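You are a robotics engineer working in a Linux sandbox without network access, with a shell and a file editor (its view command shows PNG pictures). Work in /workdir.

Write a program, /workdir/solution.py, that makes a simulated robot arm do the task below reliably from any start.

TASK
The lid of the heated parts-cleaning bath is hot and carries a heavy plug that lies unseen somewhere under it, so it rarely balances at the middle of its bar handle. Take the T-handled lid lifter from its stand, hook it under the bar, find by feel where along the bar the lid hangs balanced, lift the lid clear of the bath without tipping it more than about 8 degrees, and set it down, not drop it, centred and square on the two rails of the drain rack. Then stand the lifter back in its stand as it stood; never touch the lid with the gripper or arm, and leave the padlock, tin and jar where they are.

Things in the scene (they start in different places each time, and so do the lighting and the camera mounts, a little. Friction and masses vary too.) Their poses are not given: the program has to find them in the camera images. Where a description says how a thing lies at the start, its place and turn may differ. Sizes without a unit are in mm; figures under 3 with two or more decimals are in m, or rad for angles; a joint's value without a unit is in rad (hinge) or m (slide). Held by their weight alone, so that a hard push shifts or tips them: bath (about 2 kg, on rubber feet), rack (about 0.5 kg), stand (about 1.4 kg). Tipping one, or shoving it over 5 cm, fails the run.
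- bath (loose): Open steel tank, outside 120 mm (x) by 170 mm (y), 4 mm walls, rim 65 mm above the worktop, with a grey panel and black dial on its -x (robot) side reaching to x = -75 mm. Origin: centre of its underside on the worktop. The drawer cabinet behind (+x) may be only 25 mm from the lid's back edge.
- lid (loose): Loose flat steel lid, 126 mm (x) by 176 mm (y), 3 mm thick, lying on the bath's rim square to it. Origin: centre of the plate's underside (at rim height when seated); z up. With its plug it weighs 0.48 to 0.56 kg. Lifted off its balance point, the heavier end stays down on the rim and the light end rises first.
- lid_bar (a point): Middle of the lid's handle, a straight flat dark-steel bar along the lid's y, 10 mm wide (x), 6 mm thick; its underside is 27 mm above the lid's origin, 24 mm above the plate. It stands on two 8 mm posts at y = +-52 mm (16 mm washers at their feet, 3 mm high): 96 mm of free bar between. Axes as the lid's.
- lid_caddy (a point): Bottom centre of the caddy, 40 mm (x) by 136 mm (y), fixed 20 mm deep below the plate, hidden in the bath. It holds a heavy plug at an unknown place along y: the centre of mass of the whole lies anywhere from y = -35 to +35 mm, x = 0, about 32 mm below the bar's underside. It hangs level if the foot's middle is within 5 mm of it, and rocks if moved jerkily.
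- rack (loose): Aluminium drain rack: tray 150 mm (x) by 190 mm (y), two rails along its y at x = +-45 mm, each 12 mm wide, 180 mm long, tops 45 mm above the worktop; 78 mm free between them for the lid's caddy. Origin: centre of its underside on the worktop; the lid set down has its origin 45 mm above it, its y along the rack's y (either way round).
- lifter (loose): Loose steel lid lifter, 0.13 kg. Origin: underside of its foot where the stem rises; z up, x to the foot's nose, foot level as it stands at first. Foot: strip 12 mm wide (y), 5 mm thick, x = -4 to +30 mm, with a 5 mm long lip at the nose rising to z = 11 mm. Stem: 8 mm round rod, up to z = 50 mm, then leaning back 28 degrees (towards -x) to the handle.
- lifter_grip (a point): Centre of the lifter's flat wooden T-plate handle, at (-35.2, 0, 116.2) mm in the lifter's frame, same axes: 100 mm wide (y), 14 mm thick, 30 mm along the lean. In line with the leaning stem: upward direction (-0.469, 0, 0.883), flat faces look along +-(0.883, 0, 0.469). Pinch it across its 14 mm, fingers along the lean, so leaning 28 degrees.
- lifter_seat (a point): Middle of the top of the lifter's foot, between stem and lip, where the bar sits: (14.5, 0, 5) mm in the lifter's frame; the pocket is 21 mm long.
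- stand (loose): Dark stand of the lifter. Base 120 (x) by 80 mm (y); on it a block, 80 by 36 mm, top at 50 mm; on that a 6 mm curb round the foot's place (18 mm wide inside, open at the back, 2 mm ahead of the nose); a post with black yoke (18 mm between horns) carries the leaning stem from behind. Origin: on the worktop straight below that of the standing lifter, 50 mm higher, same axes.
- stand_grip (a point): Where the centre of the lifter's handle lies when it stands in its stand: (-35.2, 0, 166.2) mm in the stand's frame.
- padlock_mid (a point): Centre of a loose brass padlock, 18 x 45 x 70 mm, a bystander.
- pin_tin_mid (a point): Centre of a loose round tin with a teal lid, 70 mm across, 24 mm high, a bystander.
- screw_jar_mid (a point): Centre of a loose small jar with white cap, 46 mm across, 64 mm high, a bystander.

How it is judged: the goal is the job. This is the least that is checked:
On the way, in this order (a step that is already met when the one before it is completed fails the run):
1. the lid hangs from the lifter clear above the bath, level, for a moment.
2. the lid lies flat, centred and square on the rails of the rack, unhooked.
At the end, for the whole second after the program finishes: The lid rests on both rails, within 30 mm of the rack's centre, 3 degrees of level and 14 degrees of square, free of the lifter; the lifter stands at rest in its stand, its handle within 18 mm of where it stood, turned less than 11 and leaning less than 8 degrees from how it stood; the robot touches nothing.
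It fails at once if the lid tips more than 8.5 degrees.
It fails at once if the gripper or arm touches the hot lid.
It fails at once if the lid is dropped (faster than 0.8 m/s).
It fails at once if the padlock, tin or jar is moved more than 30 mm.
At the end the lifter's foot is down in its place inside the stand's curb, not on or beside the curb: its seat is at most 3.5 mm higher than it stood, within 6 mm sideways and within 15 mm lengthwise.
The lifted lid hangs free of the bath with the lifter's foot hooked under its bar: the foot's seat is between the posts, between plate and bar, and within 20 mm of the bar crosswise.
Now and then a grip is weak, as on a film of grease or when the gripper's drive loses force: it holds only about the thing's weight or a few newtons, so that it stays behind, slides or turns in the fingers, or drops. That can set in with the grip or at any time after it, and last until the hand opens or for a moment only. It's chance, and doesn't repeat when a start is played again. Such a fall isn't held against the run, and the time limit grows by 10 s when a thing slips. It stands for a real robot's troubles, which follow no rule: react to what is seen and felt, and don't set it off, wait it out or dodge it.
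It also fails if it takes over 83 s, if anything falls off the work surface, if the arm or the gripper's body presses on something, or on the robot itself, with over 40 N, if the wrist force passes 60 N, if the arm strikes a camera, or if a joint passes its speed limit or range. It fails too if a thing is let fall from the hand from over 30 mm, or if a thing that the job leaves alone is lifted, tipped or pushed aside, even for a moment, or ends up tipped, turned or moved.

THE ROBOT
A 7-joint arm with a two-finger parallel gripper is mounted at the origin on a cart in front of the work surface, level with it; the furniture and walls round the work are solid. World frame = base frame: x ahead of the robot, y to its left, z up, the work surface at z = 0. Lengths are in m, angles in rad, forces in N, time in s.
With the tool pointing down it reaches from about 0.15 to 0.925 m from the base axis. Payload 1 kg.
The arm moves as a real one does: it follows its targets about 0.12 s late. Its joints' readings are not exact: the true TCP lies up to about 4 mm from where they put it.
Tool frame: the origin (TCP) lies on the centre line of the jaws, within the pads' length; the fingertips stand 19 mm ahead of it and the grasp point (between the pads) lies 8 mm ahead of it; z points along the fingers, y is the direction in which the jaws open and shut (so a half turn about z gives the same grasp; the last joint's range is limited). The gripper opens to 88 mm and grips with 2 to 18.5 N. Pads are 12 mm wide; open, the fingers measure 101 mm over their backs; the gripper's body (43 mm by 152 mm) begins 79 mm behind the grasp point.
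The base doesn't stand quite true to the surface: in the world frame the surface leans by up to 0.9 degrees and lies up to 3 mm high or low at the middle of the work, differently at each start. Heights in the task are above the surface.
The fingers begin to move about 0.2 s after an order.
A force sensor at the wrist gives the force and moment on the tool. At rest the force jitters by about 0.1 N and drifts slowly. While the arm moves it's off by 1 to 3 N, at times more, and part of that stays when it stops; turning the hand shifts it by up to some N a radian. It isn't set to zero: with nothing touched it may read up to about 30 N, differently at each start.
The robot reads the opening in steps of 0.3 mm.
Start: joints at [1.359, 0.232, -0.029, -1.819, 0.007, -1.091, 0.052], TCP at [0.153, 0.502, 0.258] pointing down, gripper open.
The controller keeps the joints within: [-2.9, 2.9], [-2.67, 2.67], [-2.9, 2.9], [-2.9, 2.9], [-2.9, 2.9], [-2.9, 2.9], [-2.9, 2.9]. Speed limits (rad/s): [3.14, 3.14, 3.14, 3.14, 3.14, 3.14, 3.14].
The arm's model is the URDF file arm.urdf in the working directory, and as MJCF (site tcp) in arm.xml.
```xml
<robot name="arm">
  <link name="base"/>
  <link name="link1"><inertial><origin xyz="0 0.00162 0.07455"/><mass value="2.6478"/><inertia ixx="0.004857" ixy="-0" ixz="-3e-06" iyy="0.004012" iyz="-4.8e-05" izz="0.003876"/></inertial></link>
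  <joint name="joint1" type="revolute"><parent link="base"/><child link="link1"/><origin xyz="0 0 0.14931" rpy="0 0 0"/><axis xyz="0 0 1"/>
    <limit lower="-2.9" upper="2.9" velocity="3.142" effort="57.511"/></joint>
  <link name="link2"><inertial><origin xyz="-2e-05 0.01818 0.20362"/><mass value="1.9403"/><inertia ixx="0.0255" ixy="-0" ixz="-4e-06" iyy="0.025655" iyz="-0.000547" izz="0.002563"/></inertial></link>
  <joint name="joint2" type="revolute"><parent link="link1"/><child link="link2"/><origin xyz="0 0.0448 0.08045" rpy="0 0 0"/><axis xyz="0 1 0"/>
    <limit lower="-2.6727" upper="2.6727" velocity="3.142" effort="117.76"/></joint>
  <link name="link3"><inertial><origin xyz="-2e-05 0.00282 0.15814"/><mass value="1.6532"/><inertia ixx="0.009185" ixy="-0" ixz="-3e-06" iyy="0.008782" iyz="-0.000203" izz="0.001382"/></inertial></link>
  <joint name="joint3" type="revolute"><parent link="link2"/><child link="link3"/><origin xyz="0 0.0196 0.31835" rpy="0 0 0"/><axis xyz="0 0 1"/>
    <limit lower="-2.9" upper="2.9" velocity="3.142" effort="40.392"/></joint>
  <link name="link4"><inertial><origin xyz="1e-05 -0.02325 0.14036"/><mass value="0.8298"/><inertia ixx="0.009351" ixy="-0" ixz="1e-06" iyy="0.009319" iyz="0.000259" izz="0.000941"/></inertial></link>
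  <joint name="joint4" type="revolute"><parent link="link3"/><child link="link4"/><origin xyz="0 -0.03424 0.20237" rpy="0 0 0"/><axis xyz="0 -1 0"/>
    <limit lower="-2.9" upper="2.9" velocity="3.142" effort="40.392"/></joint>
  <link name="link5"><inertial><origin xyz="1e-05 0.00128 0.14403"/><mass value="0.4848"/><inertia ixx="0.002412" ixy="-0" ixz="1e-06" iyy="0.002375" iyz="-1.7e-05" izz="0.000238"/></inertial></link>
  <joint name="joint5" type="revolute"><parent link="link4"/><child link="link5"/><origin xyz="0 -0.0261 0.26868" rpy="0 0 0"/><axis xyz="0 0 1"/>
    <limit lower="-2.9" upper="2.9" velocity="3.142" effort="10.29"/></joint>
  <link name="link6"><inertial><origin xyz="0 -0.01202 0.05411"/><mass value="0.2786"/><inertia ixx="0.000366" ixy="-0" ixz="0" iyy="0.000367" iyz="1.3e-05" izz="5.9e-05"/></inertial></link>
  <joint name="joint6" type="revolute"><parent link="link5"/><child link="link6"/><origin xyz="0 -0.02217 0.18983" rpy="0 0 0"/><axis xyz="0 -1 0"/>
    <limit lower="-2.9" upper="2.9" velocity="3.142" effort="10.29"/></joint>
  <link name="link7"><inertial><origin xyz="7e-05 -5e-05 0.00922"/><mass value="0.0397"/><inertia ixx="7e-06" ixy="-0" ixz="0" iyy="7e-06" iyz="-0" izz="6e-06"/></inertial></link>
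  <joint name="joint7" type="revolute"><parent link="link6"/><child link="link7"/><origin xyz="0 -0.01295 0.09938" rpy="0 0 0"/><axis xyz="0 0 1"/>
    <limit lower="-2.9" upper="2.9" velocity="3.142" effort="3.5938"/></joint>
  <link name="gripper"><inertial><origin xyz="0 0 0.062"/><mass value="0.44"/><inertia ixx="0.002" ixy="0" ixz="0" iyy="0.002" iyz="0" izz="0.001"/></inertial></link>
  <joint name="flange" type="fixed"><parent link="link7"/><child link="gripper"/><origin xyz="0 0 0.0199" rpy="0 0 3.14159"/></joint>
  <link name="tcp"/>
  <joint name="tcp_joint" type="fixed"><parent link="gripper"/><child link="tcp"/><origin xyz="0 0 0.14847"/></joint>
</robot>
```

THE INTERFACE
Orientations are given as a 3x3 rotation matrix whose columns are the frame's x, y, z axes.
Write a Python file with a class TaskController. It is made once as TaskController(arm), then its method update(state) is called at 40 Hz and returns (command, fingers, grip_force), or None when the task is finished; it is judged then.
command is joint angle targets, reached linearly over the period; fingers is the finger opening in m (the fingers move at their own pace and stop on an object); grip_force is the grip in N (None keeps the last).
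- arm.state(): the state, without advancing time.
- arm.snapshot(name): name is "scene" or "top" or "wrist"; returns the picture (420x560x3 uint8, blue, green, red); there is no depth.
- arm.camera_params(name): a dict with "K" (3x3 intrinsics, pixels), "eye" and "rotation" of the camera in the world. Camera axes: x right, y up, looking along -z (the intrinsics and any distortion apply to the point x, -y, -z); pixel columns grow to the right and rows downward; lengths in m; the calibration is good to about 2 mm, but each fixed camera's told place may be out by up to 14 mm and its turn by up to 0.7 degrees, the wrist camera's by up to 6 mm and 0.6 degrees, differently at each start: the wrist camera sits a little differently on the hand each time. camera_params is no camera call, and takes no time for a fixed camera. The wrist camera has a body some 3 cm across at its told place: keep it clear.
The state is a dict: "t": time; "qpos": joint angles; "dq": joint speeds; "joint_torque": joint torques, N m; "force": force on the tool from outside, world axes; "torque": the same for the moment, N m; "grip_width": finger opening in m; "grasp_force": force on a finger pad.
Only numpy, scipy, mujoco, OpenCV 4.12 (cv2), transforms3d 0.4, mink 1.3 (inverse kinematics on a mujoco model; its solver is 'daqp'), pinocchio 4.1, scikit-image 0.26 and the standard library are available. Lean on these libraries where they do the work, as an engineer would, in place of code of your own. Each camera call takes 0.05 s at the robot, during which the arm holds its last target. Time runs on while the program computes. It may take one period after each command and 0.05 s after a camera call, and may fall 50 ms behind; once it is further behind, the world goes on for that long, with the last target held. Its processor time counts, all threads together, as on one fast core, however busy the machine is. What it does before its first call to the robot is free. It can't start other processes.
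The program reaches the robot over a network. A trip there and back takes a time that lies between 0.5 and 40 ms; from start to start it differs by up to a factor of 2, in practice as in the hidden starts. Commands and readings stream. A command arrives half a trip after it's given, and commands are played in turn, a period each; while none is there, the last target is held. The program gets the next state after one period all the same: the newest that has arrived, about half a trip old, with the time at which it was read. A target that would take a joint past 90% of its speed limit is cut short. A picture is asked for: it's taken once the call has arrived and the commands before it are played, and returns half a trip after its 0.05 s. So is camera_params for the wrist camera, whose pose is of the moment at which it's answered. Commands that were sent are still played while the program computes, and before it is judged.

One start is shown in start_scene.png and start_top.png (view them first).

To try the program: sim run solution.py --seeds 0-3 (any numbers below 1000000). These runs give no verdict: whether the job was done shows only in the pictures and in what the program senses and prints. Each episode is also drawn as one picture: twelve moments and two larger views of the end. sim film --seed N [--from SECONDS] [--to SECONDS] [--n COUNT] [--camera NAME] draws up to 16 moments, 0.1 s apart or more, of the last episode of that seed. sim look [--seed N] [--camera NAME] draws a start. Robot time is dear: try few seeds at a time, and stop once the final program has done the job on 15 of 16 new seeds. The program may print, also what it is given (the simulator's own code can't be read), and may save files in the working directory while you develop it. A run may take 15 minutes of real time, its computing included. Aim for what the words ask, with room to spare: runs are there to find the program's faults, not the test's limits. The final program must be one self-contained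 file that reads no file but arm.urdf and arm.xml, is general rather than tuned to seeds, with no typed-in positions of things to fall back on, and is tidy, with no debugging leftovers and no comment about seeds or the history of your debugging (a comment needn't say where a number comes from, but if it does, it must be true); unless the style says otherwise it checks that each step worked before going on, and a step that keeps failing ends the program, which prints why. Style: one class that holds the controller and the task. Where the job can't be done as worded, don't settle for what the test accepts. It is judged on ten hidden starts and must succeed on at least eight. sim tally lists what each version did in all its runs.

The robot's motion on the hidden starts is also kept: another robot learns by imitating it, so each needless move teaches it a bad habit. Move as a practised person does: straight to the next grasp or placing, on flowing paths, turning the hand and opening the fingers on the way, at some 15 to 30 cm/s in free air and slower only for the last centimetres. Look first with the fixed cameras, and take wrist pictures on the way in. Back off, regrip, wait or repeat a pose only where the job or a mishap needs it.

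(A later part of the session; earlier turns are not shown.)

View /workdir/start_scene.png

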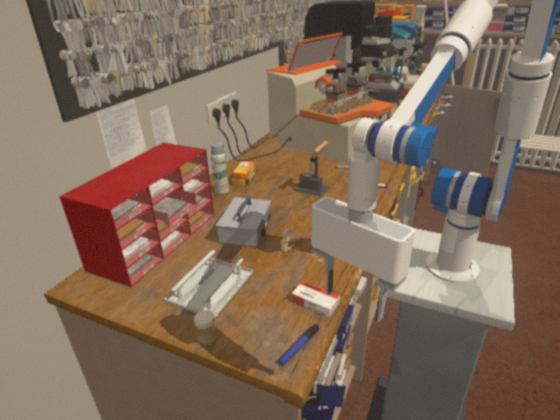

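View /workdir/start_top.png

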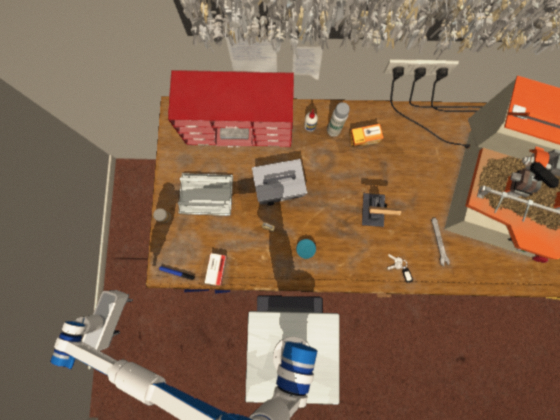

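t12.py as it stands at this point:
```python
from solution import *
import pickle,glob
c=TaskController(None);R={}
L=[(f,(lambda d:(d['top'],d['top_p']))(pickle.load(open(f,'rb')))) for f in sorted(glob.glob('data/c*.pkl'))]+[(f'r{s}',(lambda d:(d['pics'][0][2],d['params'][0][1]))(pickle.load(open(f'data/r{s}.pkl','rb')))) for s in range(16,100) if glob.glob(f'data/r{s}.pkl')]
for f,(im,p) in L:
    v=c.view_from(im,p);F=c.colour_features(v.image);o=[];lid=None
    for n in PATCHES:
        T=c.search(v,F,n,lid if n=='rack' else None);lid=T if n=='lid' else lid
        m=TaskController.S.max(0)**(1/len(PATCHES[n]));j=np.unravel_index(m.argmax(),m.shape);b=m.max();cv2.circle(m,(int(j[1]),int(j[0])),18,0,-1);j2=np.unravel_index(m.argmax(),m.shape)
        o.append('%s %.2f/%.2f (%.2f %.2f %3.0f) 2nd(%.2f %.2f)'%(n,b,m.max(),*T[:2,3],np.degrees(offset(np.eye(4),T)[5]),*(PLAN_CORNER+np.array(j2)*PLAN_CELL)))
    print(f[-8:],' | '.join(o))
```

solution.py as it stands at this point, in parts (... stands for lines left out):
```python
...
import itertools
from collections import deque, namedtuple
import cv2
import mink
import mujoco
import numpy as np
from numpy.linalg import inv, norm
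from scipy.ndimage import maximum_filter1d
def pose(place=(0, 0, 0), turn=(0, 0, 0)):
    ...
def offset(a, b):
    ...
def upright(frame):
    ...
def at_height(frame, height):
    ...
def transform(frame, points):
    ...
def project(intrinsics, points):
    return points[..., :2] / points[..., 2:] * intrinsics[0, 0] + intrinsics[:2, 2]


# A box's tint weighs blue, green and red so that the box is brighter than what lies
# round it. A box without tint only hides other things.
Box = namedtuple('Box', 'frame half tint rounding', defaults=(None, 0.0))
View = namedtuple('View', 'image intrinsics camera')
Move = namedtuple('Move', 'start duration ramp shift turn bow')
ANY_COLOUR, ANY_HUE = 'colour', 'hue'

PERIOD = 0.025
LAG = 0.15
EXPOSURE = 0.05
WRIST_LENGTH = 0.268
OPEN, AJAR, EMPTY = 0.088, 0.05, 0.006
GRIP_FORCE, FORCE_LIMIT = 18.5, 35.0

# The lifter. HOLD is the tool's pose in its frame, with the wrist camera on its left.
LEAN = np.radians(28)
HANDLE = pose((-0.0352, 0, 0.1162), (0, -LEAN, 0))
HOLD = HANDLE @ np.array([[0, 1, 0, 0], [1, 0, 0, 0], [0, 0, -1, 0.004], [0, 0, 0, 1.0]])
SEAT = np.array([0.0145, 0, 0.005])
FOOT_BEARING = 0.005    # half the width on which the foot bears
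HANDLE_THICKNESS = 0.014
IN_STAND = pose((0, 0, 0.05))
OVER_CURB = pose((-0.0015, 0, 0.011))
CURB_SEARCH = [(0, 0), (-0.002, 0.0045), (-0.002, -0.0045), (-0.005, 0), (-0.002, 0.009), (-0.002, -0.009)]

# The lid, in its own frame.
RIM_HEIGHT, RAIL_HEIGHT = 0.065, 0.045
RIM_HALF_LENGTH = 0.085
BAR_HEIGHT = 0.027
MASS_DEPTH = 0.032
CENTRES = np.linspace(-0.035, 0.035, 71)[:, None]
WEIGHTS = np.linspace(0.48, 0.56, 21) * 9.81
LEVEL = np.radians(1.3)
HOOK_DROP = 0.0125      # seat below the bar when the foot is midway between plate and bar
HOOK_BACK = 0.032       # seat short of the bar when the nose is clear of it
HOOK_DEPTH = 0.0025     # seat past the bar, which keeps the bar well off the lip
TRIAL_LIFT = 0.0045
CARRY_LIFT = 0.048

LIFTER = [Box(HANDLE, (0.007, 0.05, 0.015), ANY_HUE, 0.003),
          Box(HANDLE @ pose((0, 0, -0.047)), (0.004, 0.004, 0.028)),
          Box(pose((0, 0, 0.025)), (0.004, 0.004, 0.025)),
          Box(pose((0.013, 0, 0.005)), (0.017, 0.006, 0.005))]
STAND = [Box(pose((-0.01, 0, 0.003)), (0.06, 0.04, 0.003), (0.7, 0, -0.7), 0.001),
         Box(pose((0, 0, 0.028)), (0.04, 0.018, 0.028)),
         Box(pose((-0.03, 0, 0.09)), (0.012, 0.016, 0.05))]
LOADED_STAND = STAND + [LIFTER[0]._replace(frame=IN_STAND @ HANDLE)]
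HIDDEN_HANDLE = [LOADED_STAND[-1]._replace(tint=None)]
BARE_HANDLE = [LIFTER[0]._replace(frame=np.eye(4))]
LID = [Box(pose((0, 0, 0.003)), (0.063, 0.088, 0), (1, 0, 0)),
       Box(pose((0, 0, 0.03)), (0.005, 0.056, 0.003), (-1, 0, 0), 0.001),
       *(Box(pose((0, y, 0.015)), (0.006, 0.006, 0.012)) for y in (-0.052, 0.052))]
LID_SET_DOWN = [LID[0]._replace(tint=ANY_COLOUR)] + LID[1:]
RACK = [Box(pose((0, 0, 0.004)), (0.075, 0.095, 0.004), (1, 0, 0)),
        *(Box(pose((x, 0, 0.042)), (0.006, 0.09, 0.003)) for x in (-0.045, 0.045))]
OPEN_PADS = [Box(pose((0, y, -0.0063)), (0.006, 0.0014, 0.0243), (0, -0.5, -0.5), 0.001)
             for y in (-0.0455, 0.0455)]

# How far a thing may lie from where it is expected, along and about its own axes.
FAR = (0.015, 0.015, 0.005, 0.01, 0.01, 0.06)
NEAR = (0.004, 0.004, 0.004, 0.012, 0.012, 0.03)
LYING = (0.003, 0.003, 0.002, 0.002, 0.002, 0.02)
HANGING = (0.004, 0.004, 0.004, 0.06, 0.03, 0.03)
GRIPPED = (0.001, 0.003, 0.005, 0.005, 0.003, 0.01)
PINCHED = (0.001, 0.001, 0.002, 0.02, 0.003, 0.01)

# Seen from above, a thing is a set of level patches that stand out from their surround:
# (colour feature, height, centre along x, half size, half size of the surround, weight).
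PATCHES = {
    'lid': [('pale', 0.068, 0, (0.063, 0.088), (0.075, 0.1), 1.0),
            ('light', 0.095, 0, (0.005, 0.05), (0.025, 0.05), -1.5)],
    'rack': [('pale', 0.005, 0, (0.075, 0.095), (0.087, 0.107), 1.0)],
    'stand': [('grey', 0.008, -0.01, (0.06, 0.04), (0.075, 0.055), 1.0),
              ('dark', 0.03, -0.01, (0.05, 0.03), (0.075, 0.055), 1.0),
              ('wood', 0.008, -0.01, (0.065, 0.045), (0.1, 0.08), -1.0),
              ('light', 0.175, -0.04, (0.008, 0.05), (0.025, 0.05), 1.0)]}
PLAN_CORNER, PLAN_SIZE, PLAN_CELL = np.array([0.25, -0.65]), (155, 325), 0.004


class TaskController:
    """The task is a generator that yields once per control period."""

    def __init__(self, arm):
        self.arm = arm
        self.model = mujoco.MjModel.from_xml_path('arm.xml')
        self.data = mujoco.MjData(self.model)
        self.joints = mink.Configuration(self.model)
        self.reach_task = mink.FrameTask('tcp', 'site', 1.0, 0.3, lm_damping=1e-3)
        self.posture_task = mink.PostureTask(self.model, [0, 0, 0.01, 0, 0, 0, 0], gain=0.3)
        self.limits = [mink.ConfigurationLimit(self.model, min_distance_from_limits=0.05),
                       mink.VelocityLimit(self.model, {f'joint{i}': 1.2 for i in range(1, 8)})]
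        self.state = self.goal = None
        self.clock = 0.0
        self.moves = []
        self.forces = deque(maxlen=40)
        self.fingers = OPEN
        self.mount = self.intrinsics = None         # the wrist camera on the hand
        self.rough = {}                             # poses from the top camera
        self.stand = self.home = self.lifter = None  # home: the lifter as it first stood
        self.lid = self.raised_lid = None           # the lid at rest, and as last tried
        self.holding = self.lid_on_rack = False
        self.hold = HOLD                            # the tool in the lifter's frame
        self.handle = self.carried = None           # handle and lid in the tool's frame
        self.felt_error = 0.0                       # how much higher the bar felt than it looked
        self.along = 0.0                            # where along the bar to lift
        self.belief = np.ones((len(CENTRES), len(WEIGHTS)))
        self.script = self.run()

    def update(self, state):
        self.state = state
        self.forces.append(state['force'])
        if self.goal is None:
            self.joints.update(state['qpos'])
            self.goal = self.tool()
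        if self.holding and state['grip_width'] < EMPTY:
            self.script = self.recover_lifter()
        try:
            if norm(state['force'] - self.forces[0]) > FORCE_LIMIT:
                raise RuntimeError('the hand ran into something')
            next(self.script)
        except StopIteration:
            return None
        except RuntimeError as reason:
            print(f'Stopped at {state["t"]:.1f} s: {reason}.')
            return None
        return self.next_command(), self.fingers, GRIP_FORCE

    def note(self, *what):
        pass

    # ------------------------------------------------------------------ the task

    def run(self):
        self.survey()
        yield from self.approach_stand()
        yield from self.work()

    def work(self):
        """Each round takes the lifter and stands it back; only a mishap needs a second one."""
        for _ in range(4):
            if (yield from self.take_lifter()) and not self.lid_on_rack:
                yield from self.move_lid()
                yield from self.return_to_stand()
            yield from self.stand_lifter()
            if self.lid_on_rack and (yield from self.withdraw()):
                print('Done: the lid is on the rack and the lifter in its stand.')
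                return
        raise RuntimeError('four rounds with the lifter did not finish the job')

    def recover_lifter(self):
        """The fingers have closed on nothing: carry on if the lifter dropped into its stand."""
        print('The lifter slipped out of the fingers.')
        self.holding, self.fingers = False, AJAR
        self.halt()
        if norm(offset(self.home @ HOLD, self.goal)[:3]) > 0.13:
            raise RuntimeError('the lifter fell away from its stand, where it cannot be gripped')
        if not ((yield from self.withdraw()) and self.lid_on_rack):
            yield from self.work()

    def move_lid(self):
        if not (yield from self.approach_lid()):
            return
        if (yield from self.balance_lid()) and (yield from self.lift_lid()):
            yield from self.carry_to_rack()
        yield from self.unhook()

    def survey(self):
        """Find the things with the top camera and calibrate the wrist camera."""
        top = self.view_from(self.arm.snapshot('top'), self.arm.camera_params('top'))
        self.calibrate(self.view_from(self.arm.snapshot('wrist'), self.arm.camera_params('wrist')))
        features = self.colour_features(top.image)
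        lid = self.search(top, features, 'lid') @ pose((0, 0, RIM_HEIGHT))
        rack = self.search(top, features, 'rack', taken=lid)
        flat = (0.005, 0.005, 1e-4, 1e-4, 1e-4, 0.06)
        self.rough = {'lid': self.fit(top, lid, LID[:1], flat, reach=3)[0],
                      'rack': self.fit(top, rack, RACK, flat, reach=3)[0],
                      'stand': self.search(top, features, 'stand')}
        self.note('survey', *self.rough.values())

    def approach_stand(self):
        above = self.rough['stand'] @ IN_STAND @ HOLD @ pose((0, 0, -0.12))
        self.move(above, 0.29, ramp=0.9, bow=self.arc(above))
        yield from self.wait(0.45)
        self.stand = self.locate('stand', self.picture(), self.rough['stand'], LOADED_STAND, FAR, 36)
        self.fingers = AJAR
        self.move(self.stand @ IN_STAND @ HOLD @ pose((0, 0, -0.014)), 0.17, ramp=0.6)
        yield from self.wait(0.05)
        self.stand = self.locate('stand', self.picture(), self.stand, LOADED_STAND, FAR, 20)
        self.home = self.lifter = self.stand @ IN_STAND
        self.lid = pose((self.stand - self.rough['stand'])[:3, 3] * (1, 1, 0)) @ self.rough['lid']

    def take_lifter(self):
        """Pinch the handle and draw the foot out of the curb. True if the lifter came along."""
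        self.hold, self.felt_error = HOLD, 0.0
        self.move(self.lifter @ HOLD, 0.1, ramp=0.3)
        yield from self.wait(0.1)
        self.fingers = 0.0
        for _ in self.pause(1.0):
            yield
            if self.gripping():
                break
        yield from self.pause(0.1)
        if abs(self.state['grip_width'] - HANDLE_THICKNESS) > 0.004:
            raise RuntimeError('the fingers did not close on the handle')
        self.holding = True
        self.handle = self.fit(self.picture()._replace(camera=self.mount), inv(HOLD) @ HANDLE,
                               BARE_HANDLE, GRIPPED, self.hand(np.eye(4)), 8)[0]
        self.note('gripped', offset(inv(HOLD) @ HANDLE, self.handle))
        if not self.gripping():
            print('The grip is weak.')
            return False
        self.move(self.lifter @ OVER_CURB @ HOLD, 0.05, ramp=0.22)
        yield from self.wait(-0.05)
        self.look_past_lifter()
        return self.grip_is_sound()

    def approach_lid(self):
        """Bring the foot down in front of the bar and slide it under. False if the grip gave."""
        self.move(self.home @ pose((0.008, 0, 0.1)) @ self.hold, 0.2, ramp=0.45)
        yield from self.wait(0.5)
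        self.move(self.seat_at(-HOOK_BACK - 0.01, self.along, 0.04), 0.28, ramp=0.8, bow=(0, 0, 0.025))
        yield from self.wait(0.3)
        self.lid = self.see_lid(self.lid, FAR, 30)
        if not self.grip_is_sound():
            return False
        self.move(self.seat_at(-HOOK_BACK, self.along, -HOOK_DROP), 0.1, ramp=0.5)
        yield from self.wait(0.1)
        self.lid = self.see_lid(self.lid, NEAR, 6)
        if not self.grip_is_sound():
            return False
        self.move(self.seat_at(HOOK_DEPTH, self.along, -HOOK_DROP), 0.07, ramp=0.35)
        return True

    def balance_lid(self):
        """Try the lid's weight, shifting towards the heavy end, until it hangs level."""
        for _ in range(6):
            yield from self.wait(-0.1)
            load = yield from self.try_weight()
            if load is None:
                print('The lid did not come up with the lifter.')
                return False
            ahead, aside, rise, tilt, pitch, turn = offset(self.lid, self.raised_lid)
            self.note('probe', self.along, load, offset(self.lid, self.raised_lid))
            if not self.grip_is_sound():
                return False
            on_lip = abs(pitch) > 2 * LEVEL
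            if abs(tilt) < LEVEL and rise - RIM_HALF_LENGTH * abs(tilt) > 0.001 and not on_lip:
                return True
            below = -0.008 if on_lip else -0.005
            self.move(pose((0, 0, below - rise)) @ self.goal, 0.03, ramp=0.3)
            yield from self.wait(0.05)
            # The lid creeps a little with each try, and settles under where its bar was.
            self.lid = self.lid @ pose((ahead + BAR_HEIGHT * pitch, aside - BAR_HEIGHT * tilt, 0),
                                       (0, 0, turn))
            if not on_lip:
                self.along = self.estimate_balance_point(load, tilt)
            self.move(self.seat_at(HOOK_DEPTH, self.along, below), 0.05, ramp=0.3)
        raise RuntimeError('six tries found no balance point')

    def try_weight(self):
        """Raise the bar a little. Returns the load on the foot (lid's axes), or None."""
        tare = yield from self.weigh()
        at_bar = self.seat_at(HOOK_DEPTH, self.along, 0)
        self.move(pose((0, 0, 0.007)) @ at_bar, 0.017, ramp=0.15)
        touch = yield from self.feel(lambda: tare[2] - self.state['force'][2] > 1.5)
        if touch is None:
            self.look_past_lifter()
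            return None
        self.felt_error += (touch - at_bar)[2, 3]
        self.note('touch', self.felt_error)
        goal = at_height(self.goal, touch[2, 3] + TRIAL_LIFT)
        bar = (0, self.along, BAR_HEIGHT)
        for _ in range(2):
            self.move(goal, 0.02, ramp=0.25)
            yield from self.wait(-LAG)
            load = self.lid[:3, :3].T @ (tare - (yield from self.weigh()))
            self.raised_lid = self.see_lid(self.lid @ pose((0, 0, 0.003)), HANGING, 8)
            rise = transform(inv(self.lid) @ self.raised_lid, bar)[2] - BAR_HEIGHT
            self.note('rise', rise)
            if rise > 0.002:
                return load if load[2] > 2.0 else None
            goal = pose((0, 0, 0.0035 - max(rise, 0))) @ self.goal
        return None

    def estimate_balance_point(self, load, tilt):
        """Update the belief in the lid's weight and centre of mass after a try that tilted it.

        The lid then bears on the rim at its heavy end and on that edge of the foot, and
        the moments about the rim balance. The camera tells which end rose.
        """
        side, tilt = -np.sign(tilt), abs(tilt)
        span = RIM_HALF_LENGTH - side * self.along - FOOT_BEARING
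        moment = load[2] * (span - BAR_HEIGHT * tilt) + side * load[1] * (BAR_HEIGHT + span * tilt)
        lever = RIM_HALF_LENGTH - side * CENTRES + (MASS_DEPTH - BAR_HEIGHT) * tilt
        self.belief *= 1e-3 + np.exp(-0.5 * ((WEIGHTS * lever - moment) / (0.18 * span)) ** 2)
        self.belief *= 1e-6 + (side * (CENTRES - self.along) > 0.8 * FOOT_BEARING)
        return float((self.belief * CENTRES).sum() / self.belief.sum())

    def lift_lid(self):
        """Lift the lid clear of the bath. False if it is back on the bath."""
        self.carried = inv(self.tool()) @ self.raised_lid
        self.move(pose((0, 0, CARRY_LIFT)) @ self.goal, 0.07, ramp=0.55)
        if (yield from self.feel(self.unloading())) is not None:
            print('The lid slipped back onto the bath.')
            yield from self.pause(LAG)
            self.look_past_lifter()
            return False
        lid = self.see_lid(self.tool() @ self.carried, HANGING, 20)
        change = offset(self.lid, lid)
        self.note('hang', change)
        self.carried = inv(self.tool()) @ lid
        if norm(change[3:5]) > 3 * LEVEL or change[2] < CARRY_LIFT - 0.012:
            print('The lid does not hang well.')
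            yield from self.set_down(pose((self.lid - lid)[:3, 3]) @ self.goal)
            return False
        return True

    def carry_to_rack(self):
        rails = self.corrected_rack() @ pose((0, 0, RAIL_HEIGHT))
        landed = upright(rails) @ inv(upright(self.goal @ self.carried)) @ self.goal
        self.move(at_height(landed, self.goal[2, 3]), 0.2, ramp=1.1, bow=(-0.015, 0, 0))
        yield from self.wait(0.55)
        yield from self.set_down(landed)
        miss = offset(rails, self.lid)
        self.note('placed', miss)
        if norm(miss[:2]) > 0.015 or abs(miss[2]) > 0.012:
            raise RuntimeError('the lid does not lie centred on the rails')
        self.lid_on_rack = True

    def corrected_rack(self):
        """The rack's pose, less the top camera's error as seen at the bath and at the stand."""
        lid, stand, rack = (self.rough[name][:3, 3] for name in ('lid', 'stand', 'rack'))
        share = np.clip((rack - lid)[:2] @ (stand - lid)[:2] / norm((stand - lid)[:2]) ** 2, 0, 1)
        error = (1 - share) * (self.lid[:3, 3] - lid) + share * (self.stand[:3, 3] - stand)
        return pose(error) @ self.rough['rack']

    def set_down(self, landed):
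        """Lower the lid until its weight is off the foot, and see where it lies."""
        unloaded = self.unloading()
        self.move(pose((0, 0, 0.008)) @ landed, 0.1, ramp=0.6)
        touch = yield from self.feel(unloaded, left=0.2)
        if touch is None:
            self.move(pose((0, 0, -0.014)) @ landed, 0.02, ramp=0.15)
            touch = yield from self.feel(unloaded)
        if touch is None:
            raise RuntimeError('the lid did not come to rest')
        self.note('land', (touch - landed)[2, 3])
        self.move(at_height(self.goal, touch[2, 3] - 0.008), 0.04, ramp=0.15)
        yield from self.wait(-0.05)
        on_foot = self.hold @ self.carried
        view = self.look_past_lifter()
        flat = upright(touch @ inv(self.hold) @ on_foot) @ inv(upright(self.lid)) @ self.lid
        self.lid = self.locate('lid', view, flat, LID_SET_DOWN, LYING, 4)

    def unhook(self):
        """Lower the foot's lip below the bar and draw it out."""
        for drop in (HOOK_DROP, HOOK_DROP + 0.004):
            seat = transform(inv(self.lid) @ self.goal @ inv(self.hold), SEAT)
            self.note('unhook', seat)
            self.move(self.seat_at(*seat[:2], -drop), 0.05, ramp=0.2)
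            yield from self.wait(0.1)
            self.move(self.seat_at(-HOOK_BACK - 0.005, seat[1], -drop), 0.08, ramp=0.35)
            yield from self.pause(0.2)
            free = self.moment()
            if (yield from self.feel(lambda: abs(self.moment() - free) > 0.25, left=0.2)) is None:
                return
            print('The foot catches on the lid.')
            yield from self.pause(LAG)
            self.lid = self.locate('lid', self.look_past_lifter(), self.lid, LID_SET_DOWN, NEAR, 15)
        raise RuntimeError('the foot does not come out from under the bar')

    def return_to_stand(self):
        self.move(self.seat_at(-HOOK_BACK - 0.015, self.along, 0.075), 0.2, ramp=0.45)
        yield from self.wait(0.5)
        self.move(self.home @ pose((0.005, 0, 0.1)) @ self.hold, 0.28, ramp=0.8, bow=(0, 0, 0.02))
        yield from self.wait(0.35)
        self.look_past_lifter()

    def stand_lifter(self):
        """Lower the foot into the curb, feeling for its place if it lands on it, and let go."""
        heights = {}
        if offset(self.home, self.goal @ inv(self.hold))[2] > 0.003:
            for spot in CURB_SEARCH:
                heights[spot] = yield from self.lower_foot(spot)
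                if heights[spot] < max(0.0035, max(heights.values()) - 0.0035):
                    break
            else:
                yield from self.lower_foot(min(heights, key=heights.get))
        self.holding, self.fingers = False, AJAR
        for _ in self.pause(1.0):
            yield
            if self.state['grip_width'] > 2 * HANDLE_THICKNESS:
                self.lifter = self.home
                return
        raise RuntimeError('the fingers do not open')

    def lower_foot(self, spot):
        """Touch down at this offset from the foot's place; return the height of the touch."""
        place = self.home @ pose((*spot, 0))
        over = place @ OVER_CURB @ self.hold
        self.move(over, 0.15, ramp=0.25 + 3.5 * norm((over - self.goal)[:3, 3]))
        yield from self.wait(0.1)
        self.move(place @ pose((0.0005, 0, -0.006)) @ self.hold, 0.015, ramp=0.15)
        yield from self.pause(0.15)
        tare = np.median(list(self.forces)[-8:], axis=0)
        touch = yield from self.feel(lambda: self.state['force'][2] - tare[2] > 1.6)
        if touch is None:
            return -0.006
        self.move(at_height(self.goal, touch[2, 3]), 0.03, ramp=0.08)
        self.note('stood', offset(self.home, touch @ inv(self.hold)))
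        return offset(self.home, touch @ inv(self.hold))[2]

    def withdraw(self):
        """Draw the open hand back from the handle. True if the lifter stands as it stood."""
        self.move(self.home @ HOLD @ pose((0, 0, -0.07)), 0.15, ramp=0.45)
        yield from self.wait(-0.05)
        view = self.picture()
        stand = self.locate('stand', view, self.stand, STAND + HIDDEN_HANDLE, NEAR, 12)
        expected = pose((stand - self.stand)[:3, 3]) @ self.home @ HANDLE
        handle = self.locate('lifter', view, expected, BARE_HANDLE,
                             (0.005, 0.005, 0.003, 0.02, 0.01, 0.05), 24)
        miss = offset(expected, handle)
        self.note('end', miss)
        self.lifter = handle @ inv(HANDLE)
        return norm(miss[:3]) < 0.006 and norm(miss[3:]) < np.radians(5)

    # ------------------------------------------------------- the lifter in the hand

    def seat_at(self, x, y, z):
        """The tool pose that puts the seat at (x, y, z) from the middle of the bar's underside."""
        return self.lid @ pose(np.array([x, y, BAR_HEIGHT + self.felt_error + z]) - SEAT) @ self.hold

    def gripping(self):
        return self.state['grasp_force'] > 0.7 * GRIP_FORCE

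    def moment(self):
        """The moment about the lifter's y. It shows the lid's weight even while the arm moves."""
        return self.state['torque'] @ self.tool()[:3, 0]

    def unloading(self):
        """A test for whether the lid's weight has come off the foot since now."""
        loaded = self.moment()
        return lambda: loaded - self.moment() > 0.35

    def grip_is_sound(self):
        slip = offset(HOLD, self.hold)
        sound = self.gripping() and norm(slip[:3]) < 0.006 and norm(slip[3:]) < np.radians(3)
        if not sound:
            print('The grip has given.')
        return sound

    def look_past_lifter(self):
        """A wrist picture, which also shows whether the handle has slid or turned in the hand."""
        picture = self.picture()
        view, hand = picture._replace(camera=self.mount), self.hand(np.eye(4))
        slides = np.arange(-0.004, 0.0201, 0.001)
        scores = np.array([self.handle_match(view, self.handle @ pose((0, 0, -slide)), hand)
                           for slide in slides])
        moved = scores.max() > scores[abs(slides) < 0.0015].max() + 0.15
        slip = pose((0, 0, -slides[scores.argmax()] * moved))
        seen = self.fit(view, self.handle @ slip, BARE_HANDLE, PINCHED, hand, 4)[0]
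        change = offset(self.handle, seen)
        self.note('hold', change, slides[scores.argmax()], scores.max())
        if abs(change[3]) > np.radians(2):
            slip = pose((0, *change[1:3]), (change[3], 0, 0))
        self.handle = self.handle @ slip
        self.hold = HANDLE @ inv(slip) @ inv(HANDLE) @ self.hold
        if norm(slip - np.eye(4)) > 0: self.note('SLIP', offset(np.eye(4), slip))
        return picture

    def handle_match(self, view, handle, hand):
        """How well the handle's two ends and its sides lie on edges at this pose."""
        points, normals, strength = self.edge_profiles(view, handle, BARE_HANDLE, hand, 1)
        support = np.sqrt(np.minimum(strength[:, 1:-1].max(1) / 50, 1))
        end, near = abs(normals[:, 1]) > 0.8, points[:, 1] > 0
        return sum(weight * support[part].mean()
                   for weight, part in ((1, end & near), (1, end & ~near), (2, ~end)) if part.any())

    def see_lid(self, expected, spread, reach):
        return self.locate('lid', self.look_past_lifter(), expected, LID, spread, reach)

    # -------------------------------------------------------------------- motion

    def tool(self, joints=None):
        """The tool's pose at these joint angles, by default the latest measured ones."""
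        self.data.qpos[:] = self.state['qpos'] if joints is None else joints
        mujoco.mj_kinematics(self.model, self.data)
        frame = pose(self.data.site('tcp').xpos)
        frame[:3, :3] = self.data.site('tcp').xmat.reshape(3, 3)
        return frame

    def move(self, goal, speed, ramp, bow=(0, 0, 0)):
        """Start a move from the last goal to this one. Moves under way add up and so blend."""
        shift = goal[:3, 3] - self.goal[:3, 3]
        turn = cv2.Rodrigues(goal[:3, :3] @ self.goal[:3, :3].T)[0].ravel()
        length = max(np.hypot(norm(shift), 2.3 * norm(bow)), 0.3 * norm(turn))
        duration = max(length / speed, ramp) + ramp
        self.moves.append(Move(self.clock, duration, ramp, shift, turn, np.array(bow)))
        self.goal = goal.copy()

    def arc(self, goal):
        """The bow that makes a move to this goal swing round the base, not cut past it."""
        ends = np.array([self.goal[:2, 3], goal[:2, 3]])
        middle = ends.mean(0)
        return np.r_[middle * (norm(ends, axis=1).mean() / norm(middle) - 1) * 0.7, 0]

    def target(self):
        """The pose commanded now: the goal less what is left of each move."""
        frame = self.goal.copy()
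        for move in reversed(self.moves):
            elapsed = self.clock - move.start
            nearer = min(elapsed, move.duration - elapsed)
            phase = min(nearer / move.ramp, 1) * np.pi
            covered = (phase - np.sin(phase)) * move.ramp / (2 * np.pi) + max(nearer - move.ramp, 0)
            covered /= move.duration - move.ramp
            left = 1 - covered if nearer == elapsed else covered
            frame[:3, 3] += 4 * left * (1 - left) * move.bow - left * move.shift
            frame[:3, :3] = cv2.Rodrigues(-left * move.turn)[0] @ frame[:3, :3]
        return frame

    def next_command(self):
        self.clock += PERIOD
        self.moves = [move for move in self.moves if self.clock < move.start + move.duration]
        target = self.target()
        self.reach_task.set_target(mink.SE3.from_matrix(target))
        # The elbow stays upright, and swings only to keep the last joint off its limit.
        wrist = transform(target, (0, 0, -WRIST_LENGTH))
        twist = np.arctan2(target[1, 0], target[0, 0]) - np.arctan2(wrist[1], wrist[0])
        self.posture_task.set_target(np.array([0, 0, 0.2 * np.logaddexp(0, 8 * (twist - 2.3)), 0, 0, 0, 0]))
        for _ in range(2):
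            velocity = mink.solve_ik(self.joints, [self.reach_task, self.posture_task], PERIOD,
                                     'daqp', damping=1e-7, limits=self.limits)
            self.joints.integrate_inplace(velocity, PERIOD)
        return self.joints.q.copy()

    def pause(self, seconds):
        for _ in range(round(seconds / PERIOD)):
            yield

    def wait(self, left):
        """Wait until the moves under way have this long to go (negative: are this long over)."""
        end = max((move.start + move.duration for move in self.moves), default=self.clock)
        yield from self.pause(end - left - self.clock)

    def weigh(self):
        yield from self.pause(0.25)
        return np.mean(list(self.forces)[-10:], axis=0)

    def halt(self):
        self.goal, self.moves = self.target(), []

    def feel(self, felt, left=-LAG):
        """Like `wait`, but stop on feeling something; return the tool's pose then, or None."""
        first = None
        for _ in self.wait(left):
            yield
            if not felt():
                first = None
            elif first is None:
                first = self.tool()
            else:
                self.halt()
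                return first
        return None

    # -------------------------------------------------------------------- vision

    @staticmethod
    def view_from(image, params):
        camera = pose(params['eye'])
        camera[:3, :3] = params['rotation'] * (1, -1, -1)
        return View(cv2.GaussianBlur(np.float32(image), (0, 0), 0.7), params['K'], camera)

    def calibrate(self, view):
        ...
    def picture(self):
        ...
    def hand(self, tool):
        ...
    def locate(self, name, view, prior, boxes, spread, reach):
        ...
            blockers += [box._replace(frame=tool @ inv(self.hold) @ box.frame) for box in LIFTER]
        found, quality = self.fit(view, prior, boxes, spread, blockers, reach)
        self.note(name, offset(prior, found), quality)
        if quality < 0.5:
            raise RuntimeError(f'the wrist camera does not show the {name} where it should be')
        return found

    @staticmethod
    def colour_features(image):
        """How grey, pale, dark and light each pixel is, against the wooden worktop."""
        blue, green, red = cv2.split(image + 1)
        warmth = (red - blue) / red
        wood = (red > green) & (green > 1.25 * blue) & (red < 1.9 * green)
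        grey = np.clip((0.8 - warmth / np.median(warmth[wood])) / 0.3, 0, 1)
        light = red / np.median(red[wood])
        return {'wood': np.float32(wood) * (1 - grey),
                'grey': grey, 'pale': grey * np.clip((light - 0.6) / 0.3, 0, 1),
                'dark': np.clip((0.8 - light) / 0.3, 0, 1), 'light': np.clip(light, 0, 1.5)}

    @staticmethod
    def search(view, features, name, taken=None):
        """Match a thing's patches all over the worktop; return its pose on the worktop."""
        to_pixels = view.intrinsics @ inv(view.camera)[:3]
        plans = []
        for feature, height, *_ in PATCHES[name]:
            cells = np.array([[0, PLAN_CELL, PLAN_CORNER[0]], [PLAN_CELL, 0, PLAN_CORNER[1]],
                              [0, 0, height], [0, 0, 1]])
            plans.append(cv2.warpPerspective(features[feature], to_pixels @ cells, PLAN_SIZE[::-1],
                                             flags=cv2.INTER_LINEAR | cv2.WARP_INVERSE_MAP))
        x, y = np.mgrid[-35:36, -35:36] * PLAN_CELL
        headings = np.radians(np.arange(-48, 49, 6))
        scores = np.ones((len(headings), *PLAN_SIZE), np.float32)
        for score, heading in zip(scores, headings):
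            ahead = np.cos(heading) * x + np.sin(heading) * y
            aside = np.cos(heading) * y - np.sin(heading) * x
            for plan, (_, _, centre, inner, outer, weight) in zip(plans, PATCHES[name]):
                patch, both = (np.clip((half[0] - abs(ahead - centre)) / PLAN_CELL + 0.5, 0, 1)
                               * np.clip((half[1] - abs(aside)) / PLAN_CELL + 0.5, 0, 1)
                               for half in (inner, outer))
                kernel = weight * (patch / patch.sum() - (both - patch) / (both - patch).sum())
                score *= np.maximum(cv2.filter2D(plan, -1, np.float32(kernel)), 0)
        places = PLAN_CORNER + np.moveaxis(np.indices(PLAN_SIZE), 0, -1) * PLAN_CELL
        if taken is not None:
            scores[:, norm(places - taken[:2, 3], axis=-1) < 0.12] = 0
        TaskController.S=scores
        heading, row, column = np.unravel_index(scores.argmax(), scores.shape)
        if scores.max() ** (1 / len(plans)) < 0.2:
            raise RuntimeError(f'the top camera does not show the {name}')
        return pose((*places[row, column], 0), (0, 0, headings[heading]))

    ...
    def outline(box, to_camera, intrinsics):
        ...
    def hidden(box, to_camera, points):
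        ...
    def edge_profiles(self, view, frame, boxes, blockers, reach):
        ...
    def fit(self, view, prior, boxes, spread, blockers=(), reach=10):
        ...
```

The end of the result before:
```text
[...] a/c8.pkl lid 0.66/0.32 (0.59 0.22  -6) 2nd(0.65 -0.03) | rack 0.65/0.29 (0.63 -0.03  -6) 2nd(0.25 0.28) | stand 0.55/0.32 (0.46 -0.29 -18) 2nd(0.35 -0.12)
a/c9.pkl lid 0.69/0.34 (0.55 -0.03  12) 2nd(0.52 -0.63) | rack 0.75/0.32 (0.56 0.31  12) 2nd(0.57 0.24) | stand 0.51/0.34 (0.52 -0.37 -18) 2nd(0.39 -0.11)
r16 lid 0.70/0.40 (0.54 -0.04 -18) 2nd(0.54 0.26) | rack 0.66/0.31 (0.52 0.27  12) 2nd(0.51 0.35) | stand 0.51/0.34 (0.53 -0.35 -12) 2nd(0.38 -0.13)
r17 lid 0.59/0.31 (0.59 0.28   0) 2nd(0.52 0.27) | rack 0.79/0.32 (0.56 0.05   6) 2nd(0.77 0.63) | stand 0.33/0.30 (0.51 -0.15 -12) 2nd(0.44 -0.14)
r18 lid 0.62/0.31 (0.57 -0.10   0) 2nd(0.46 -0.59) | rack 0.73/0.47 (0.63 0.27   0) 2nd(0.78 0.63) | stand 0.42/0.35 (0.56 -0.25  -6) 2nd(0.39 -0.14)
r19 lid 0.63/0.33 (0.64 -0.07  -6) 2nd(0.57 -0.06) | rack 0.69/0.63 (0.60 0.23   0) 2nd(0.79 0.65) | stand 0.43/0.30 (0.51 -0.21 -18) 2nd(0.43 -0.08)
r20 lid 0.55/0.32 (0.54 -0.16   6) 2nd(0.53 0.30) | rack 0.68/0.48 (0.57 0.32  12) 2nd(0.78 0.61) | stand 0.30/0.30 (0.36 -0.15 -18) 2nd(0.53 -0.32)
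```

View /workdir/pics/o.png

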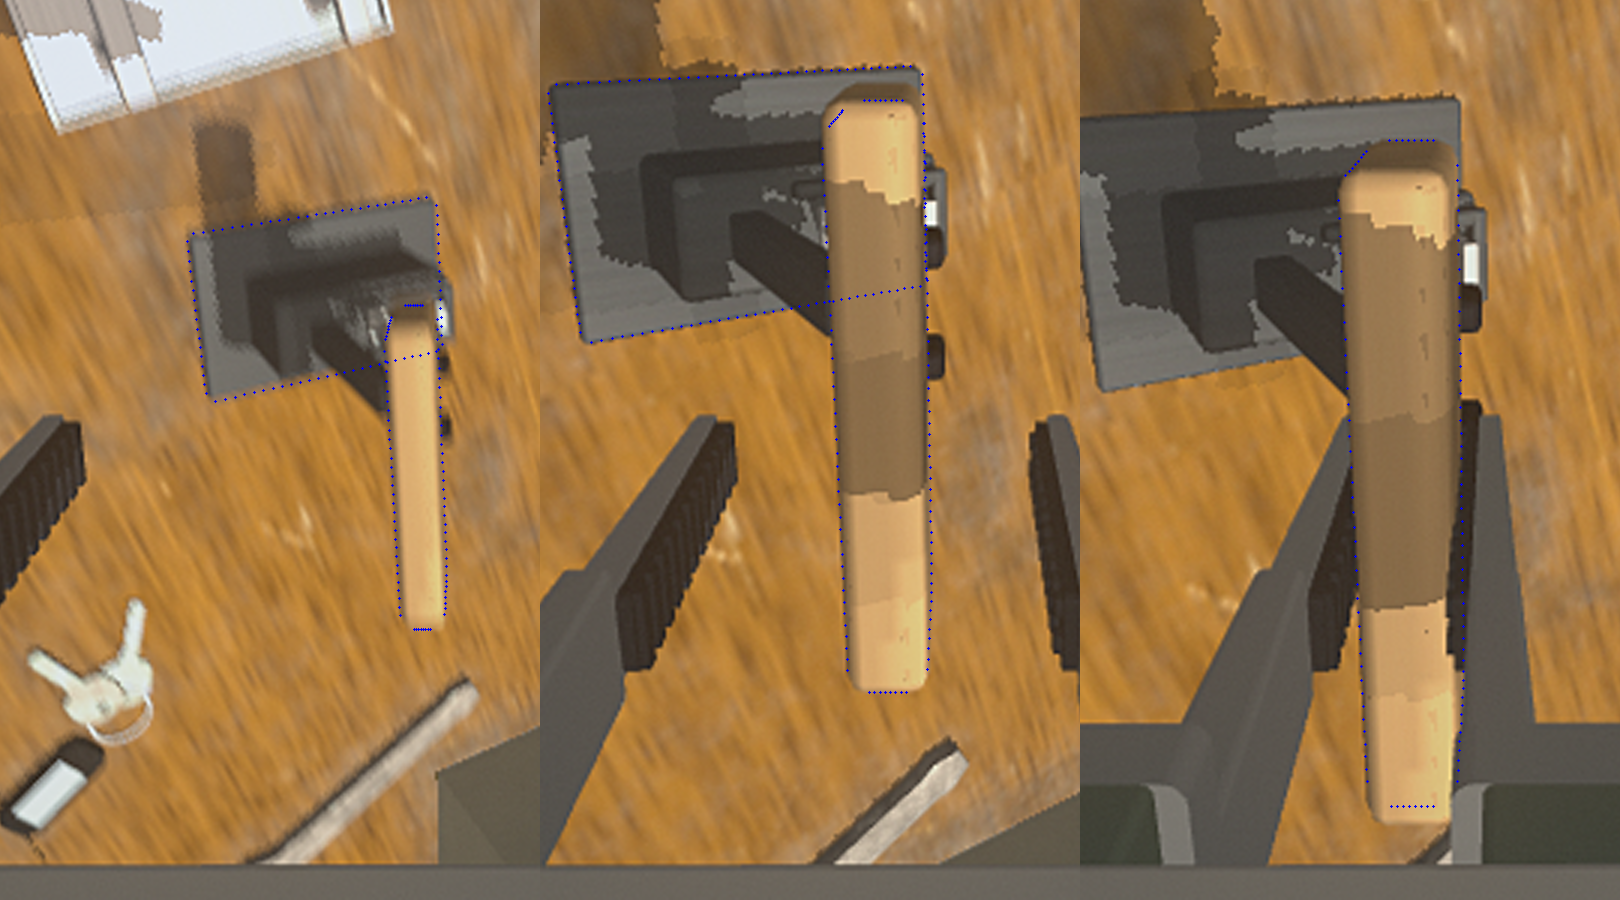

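```bash
cd /workdir; cat > e3.py <<'E'
exec(open('ed.py').read())
between("PATCHES = {","PLAN_CORNER",'''PATCHES = {
    'lid': [('pale', 0.068, 0, (0.063, 0.088), (0.075, 0.1), 1),
            ('wood', 0.068, 0, (0.063, 0.088), (0.1, 0.125), -1),
            ('light', 0.095, 0, (0.005, 0.05), (0.025, 0.05), -1)],
    'rack': [('pale', 0.005, 0, (0.075, 0.095), (0.087, 0.107), 1),
             ('wood', 0.005, 0, (0.075, 0.095), (0.105, 0.125), -1)],
    'stand': [('grey', 0.008, -0.01, (0.06, 0.04), (0.075, 0.055), 1),
              ('dark', 0.03, -0.01, (0.05, 0.03), (0.075, 0.055), 1),
              ('wood', 0.008, -0.01, (0.06, 0.04), (0.09, 0.07), -1),
              ('light', 0.175, -0.04, (0.008, 0.05), (0.025, 0.05), 1)]}
''')
between("        blue, green, red = cv2.split","    @staticmethod\n    def search",'''        blue, green, red = cv2.split(image + 1)
        warmth = (red - blue) / red
        wood = (red > green) & (green > 1.25 * blue) & (red < 1.9 * green)
        plain = np.clip((0.8 - warmth / np.median(warmth[wood])) / 0.3, 0, 1)
        grey = plain * np.clip((1.6 - green / red) / 0.3, 0, 1) * (red < 1.5 * green)
        light = red / np.median(red[wood])
        return {'wood': (1 - plain) * wood, 'grey': grey, 'light': np.clip(light, 0, 1.5),
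                'pale': grey * np.clip((light - 0.6) / 0.3, 0, 1),
                'dark': np.clip((0.9 - light) / 0.3, 0, 1) * (green < 1.5 * red)}

''')
rep("score *= np.maximum(cv2.filter2D(plan, -1, np.float32(kernel)), 0)","score *= np.maximum(cv2.filter2D(plan, -1, np.float32(kernel)) + 0.05, 0)")
save()
E
python e3.py; python t12.py
cat > t14.py <<'E'
from solution import *
import pickle,glob
np.set_printoptions(precision=1,suppress=True,linewidth=220)
c=TaskController(None);U=[1e3]*3+[57.3]*3;R=[]
for s in list(range(0,17))+[18,19]:
    d=pickle.load(open(f'data/r{s}.pkl','rb'))
    k,K,cam,prior,boxes,spread,bl,reach,(T0,q)=[f for f in d['fits'] if f[0]==3][0];bl=[Box(*b) for b in bl]
    v=View(cv2.GaussianBlur(np.float32(d['pics'][k][2]),(0,0),.7),K,cam);H=IN_STAND@HANDLE
    B,qb=c.fit(v,upright(prior),STAND+HIDDEN_HANDLE,FAR,bl,20)
    J,qj=c.fit(v,B,LOADED_STAND,(.003,.003,.002,.01,.02,.02),bl,3)
    t=[n for n in d['notes'] if 'touch' in n][0];g=[n for n in d['notes'] if 'hold' in n or 'gripped' in n][0]
    print(s,'base',offset(T0@H,B@H)*U,'%.2f'%qb,'joint',offset(T0@H,J@H)*U,'%.2f'%qj,t[4:],g[4:])
E
python t14.py
```

```text
a/c0.pkl lid 0.72/0.35 (0.49 0.09  12) 2nd(0.59 0.30) | rack 0.88/0.65 (0.57 0.31  -6) 2nd(0.77 0.65) | stand 0.53/0.32 (0.57 -0.36 -24) 2nd(0.87 -0.13)
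a/c1.pkl lid 0.65/0.36 (0.58 0.26 -18) 2nd(0.46 -0.61) | rack 0.83/0.65 (0.59 -0.10   6) 2nd(0.51 -0.65) | stand 0.63/0.30 (0.58 -0.31  -6) 2nd(0.74 -0.65)
/c10.pkl lid 0.67/0.33 (0.59 0.15 -18) 2nd(0.45 -0.60) | rack 0.84/0.55 (0.63 -0.15   6) 2nd(0.79 0.63) | stand 0.57/0.30 (0.53 -0.32 -24) 2nd(0.87 -0.13)
/c11.pkl lid 0.70/0.37 (0.44 0.18 -24) 2nd(0.44 -0.61) | rack 0.90/0.61 (0.51 -0.13 -12) 2nd(0.49 -0.65) | stand 0.58/0.34 (0.45 -0.41  -6) 2nd(0.85 -0.15)
/c12.pkl lid 0.56/0.35 (0.61 -0.07 -18) 2nd(0.45 -0.60) | rack 0.82/0.51 (0.50 0.35 -12) 2nd(0.50 -0.65) | stand 0.56/0.44 (0.62 -0.25 -12) 2nd(0.73 -0.65)
/c13.pkl lid 0.60/0.36 (0.53 0.04  -6) 2nd(0.47 -0.61) | rack 0.73/0.59 (0.60 0.36 -12) 2nd(0.51 -0.65) | stand 0.52/0.33 (0.49 -0.24 -12) 2nd(0.75 -0.65)
/c14.pkl lid 0.66/0.34 (0.61 0.08   6) 2nd(0.46 -0.60) | rack 0.83/0.66 (0.52 0.33   6) 2nd(0.77 0.65) | stand 0.59/0.37 (0.49 -0.38 -18) 2nd(0.74 -0.65)
/c15.pkl lid 0.64/0.33 (0.60 0.26   6) 2nd(0.53 -0.03) | rack 0.80/0.43 (0.50 -0.03  -6) 2nd(0.51 0.05) | stand 0.58/0.38 (0.50 -0.23 -18) 2nd(0.50 -0.59)
a/c2.pkl lid 0.66/0.35 (0.62 0.33  -6) 2nd(0.47 -0.61) | rack 0.88/0.56 (0.55 -0.12 -12) 2nd(0.51 -0.65) | stand 0.62/0.34 (0.53 -0.36   0) 2nd(0.85 -0.15)
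a/c3.pkl lid 0.70/0.34 (0.63 -0.08 -24) 2nd(0.46 -0.63) | rack 0.81/0.50 (0.54 0.20 -12) 2nd(0.79 0.61) | stand 0.59/0.31 (0.60 -0.35 -18) 2nd(0.50 -0.60)
a/c4.pkl lid 0.68/0.31 (0.48 0.00  -6) 2nd(0.46 -0.07) | rack 0.84/0.40 (0.52 0.35 -12) 2nd(0.50 0.28) | stand 0.62/0.41 (0.65 -0.22 -18) 2nd(0.49 -0.59)
a/c5.pkl lid 0.73/0.34 (0.52 0.36 -12) 2nd(0.50 0.29) | rack 0.86/0.39 (0.56 0.06 -12) 2nd(0.58 0.13) | stand 0.60/0.42 (0.67 -0.13   0) 2nd(0.49 -0.59)
a/c6.pkl lid 0.68/0.37 (0.55 0.33 -12) 2nd(0.63 -0.14) | rack 0.72/0.38 (0.62 -0.15  -6) 2nd(0.25 0.28) | stand 0.57/0.40 (0.52 -0.33 -24) 2nd(0.51 -0.60)
a/c7.pkl lid 0.67/0.34 (0.59 0.09 -18) 2nd(0.46 -0.61) | rack 0.82/0.48 (0.51 0.31  12) 2nd(0.51 -0.65) | stand 0.55/0.41 (0.47 -0.39   0) 2nd(0.74 -0.65)
a/c8.pkl lid 0.69/0.37 (0.59 0.22  -6) 2nd(0.65 -0.03) | rack 0.80/0.38 (0.63 -0.03  -6) 2nd(0.62 -0.10) | stand 0.61/0.38 (0.46 -0.29 -18) 2nd(0.50 -0.60)
a/c9.pkl lid 0.71/0.34 (0.55 -0.03  12) 2nd(0.52 -0.63) | rack 0.87/0.40 (0.56 0.31  12) 2nd(0.57 0.24) | stand 0.59/0.41 (0.52 -0.37 -18) 2nd(0.75 -0.65)
r16 lid 0.71/0.43 (0.54 -0.04 -18) 2nd(0.54 0.27) | rack 0.81/0.41 (0.52 0.27  12) 2nd(0.51 0.35) | stand 0.56/0.42 (0.53 -0.35  -6) 2nd(0.87 -0.16)
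r17 lid 0.65/0.30 (0.59 0.28   0) 2nd(0.60 0.35) | rack 0.90/0.49 (0.56 0.05   6) 2nd(0.77 0.64) | stand 0.44/0.36 (0.51 -0.15 -12) 2nd(0.44 -0.14)
r18 lid 0.65/0.35 (0.57 -0.10   0) 2nd(0.46 -0.59) | rack 0.86/0.57 (0.63 0.27   0) 2nd(0.78 0.63) | stand 0.54/0.30 (0.56 -0.25  -6) 2nd(0.73 -0.64)
r19 lid 0.67/0.35 (0.64 -0.07  -6) 2nd(0.47 -0.60) | rack 0.83/0.73 (0.60 0.23   0) 2nd(0.79 0.65) | stand 0.53/0.32 (0.51 -0.21 -18) 2nd(0.85 -0.12)
r20 lid 0.59/0.40 (0.54 -0.16   6) 2nd(0.53 0.30) | rack 0.82/0.55 (0.57 0.32  12) 2nd(0.78 0.61) | stand 0.41/0.30 (0.53 -0.32  -6) 2nd(0.29 0.29)
0 base [ 2.2  1.  -2.  -0.4  1.   0.2] 1.00 joint [ 2.6  0.3 -2.2 -0.1  1.1  0.1] 0.52  touch [-0.2 -1.0 1.3 0.0 -0.0 0.0] hold [-0.2 0.5 -0.3 0.0 -0.0 -0.4] 0.9753
1 base [ 2.3 -1.3 -1.4  0.5  0.9  0. ] 1.00 joint [2.4 0.4 1.3 0.  0.6 0.1] 0.74  touch [0.1 -1.1 0.4 0.1 0.0 0.0] hold [0.5 0.7 1.4 -0.0 0.1 1.0] 0.75
2 base [ 2.7  1.8 -0.8 -0.6  0.9  0.2] 1.00 joint [ 2.5  0.3 -0.7 -0.1  0.9 -0. ] 0.51  touch [-0.3 -1.7 3.5 -0.0 -0.0 0.0] hold [-0.2 -2.2 1.4 -0.3 0.1 -0.3] 0.8235
3 base [ 4.5  0.4 -2.7 -0.2  1.8  0.1] 1.00 joint [ 3.6  0.2 -2.1 -0.1  1.4  0. ] 0.51  touch [-0.1 -0.5 0.4 0.0 -0.0 0.0] hold [0.2 0.8 1.1 0.0 0.0 -0.1] 0.7927
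4 base [ 2.2 -1.5 -0.5  0.5  0.8 -0.1] 0.99 joint [2.4 0.1 0.5 0.1 0.7 0.1] 0.62  touch [-0.1 -0.5 0.5 0.0 -0.0 0.0] hold [-0.8 -0.9 -6.5 -0.0 0.1 -0.3] 0.6456
5 base [ 2.7  0.7 -3.1 -0.3  1.3  0.3] 1.00 joint [ 1.7 -0.4 -3.   0.1  1.   0.2] 0.67  touch [0.0 -0.0 -0.9 0.1 -0.0 0.0] hold [-0.1 0.1 -1.0 -0.0 0.0 -0.0] 0.9888
6 base [ 1.7 -1.4 -1.   0.5  0.7 -0.1] 1.00 joint [ 2.2 -0.1 -0.2  0.1  0.8  0.1] 0.66  touch [-0.2 -0.8 1.0 0.0 -0.0 0.0] hold [-0.0 0.8 2.3 -0.0 0.0 -0.1] 0.93
7 base [ 4.2  0.9 -1.9 -0.3  1.6  0. ] 1.00 joint [ 3.6 -0.2 -1.8  0.1  1.4 -0.1] 0.53  touch [-0.0 -0.5 0.7 0.0 -0.0 0.0] hold [-0.1 0.9 2.2 -0.1 0.0 -0.1] 0.9647
8 base [ 3.1 -1.2 -2.4  0.3  1.3 -0.2] 1.00 joint [ 3.8 -0.6 -1.   0.2  1.4 -0.3] 0.55  touch [-0.2 -0.8 0.7 0.0 -0.0 -0.0] hold [0.1 0.4 2.5 -0.1 0.1 -0.0] 0.988
9 base [ 2.3 -1.5 -3.5  0.4  1.2 -0.1] 1.00 joint [ 2.2 -0.2 -0.3  0.1  0.7 -0.1] 0.67  touch [0.1 0.1 -1.0 0.0 0.0 -0.0] hold [0.1 0.1 0.6 -0.0 0.0 0.0] 0.9397
10 base [ 1.9 -0.8 -2.3  0.3  0.9  0.2] 1.00 joint [ 2.3 -0.3 -0.3  0.2  0.8  0. ] 0.63  touch [-0.2 -0.6 0.7 0.0 -0.0 0.0] hold [-0.0 0.4 1.0 -0.3 0.0 0.1] 1.02
11 base [ 4.1 -1.5 -4.2  0.4  1.9 -0.1] 0.99 joint [ 5.4 -1.2 -4.4  0.3  2.3 -0.2] 0.49  touch [-0.3 -0.8 1.8 0.0 -0.0 0.0] hold [0.1 0.4 3.0 0.1 0.0 -0.1] 1.027
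12 base [ 4.3 -1.8 -3.8  0.5  1.9 -0.3] 1.00 joint [ 3.8 -0.8 -2.8  0.2  1.6 -0.2] 0.49  touch [-0.1 0.1 -0.4 0.0 -0.0 0.0] hold [-0.0 0.6 1.5 -0.6 0.1 0.0] 1.035
13 base [ 2.5  0.1 -2.9 -0.1  1.2  0.1] 1.00 joint [ 1.9 -0.2 -0.2  0.1  0.6 -0.1] 0.59  touch [-0.2 -0.4 0.4 0.0 -0.0 0.0] hold [0.1 0.9 2.0 0.4 -0.1 -0.2] 1.054
14 base [ 4.3 -0.6 -3.6  0.   1.9 -0.2] 1.00 joint [ 4.4 -0.7 -3.3  0.1  1.9 -0.2] 0.44  touch [-0.2 0.1 -1.3 0.1 -0.0 0.0] hold [0.0 0.2 0.2 -0.2 0.1 -0.1] 0.9852
15 base [ 3.5  3.2  0.2 -1.   1.1  0.2] 1.00 joint [ 3.8  3.1  1.6 -1.   1.   0. ] 0.53  touch 0.001374 gripped [-0.5 2.8 0.6 -0.1 0.0 -0.2]
16 base [ 3.4 -1.2 -0.1  0.4  1.1 -0.2] 1.00 joint [ 2.6  0.2  1.9  0.1  0.6 -0.1] 0.71  touch [-0.1 -1.3 2.1 0.0 -0.0 0.0] hold [0.1 0.7 3.1 -0.5 0.1 0.0] 1.011
18 base [ 8.1  1.5  4.  -0.3  2.1  0.1] 0.92 joint [ 8.1  0.6  5.   0.1  1.9 -0.1] 0.47  touch 0.00122 gripped [0.1 0.4 0.4 -0.0 0.1 -0.2]
19 base [ 3.7  1.3 -2.4 -0.4  1.5  0.2] 1.00 joint [ 1.9  2.4 -1.2 -0.7  0.8  0.4] 0.62  touch -0.0003387 gripped [-0.0 0.3 2.0 -0.0 0.1 -0.1]
```

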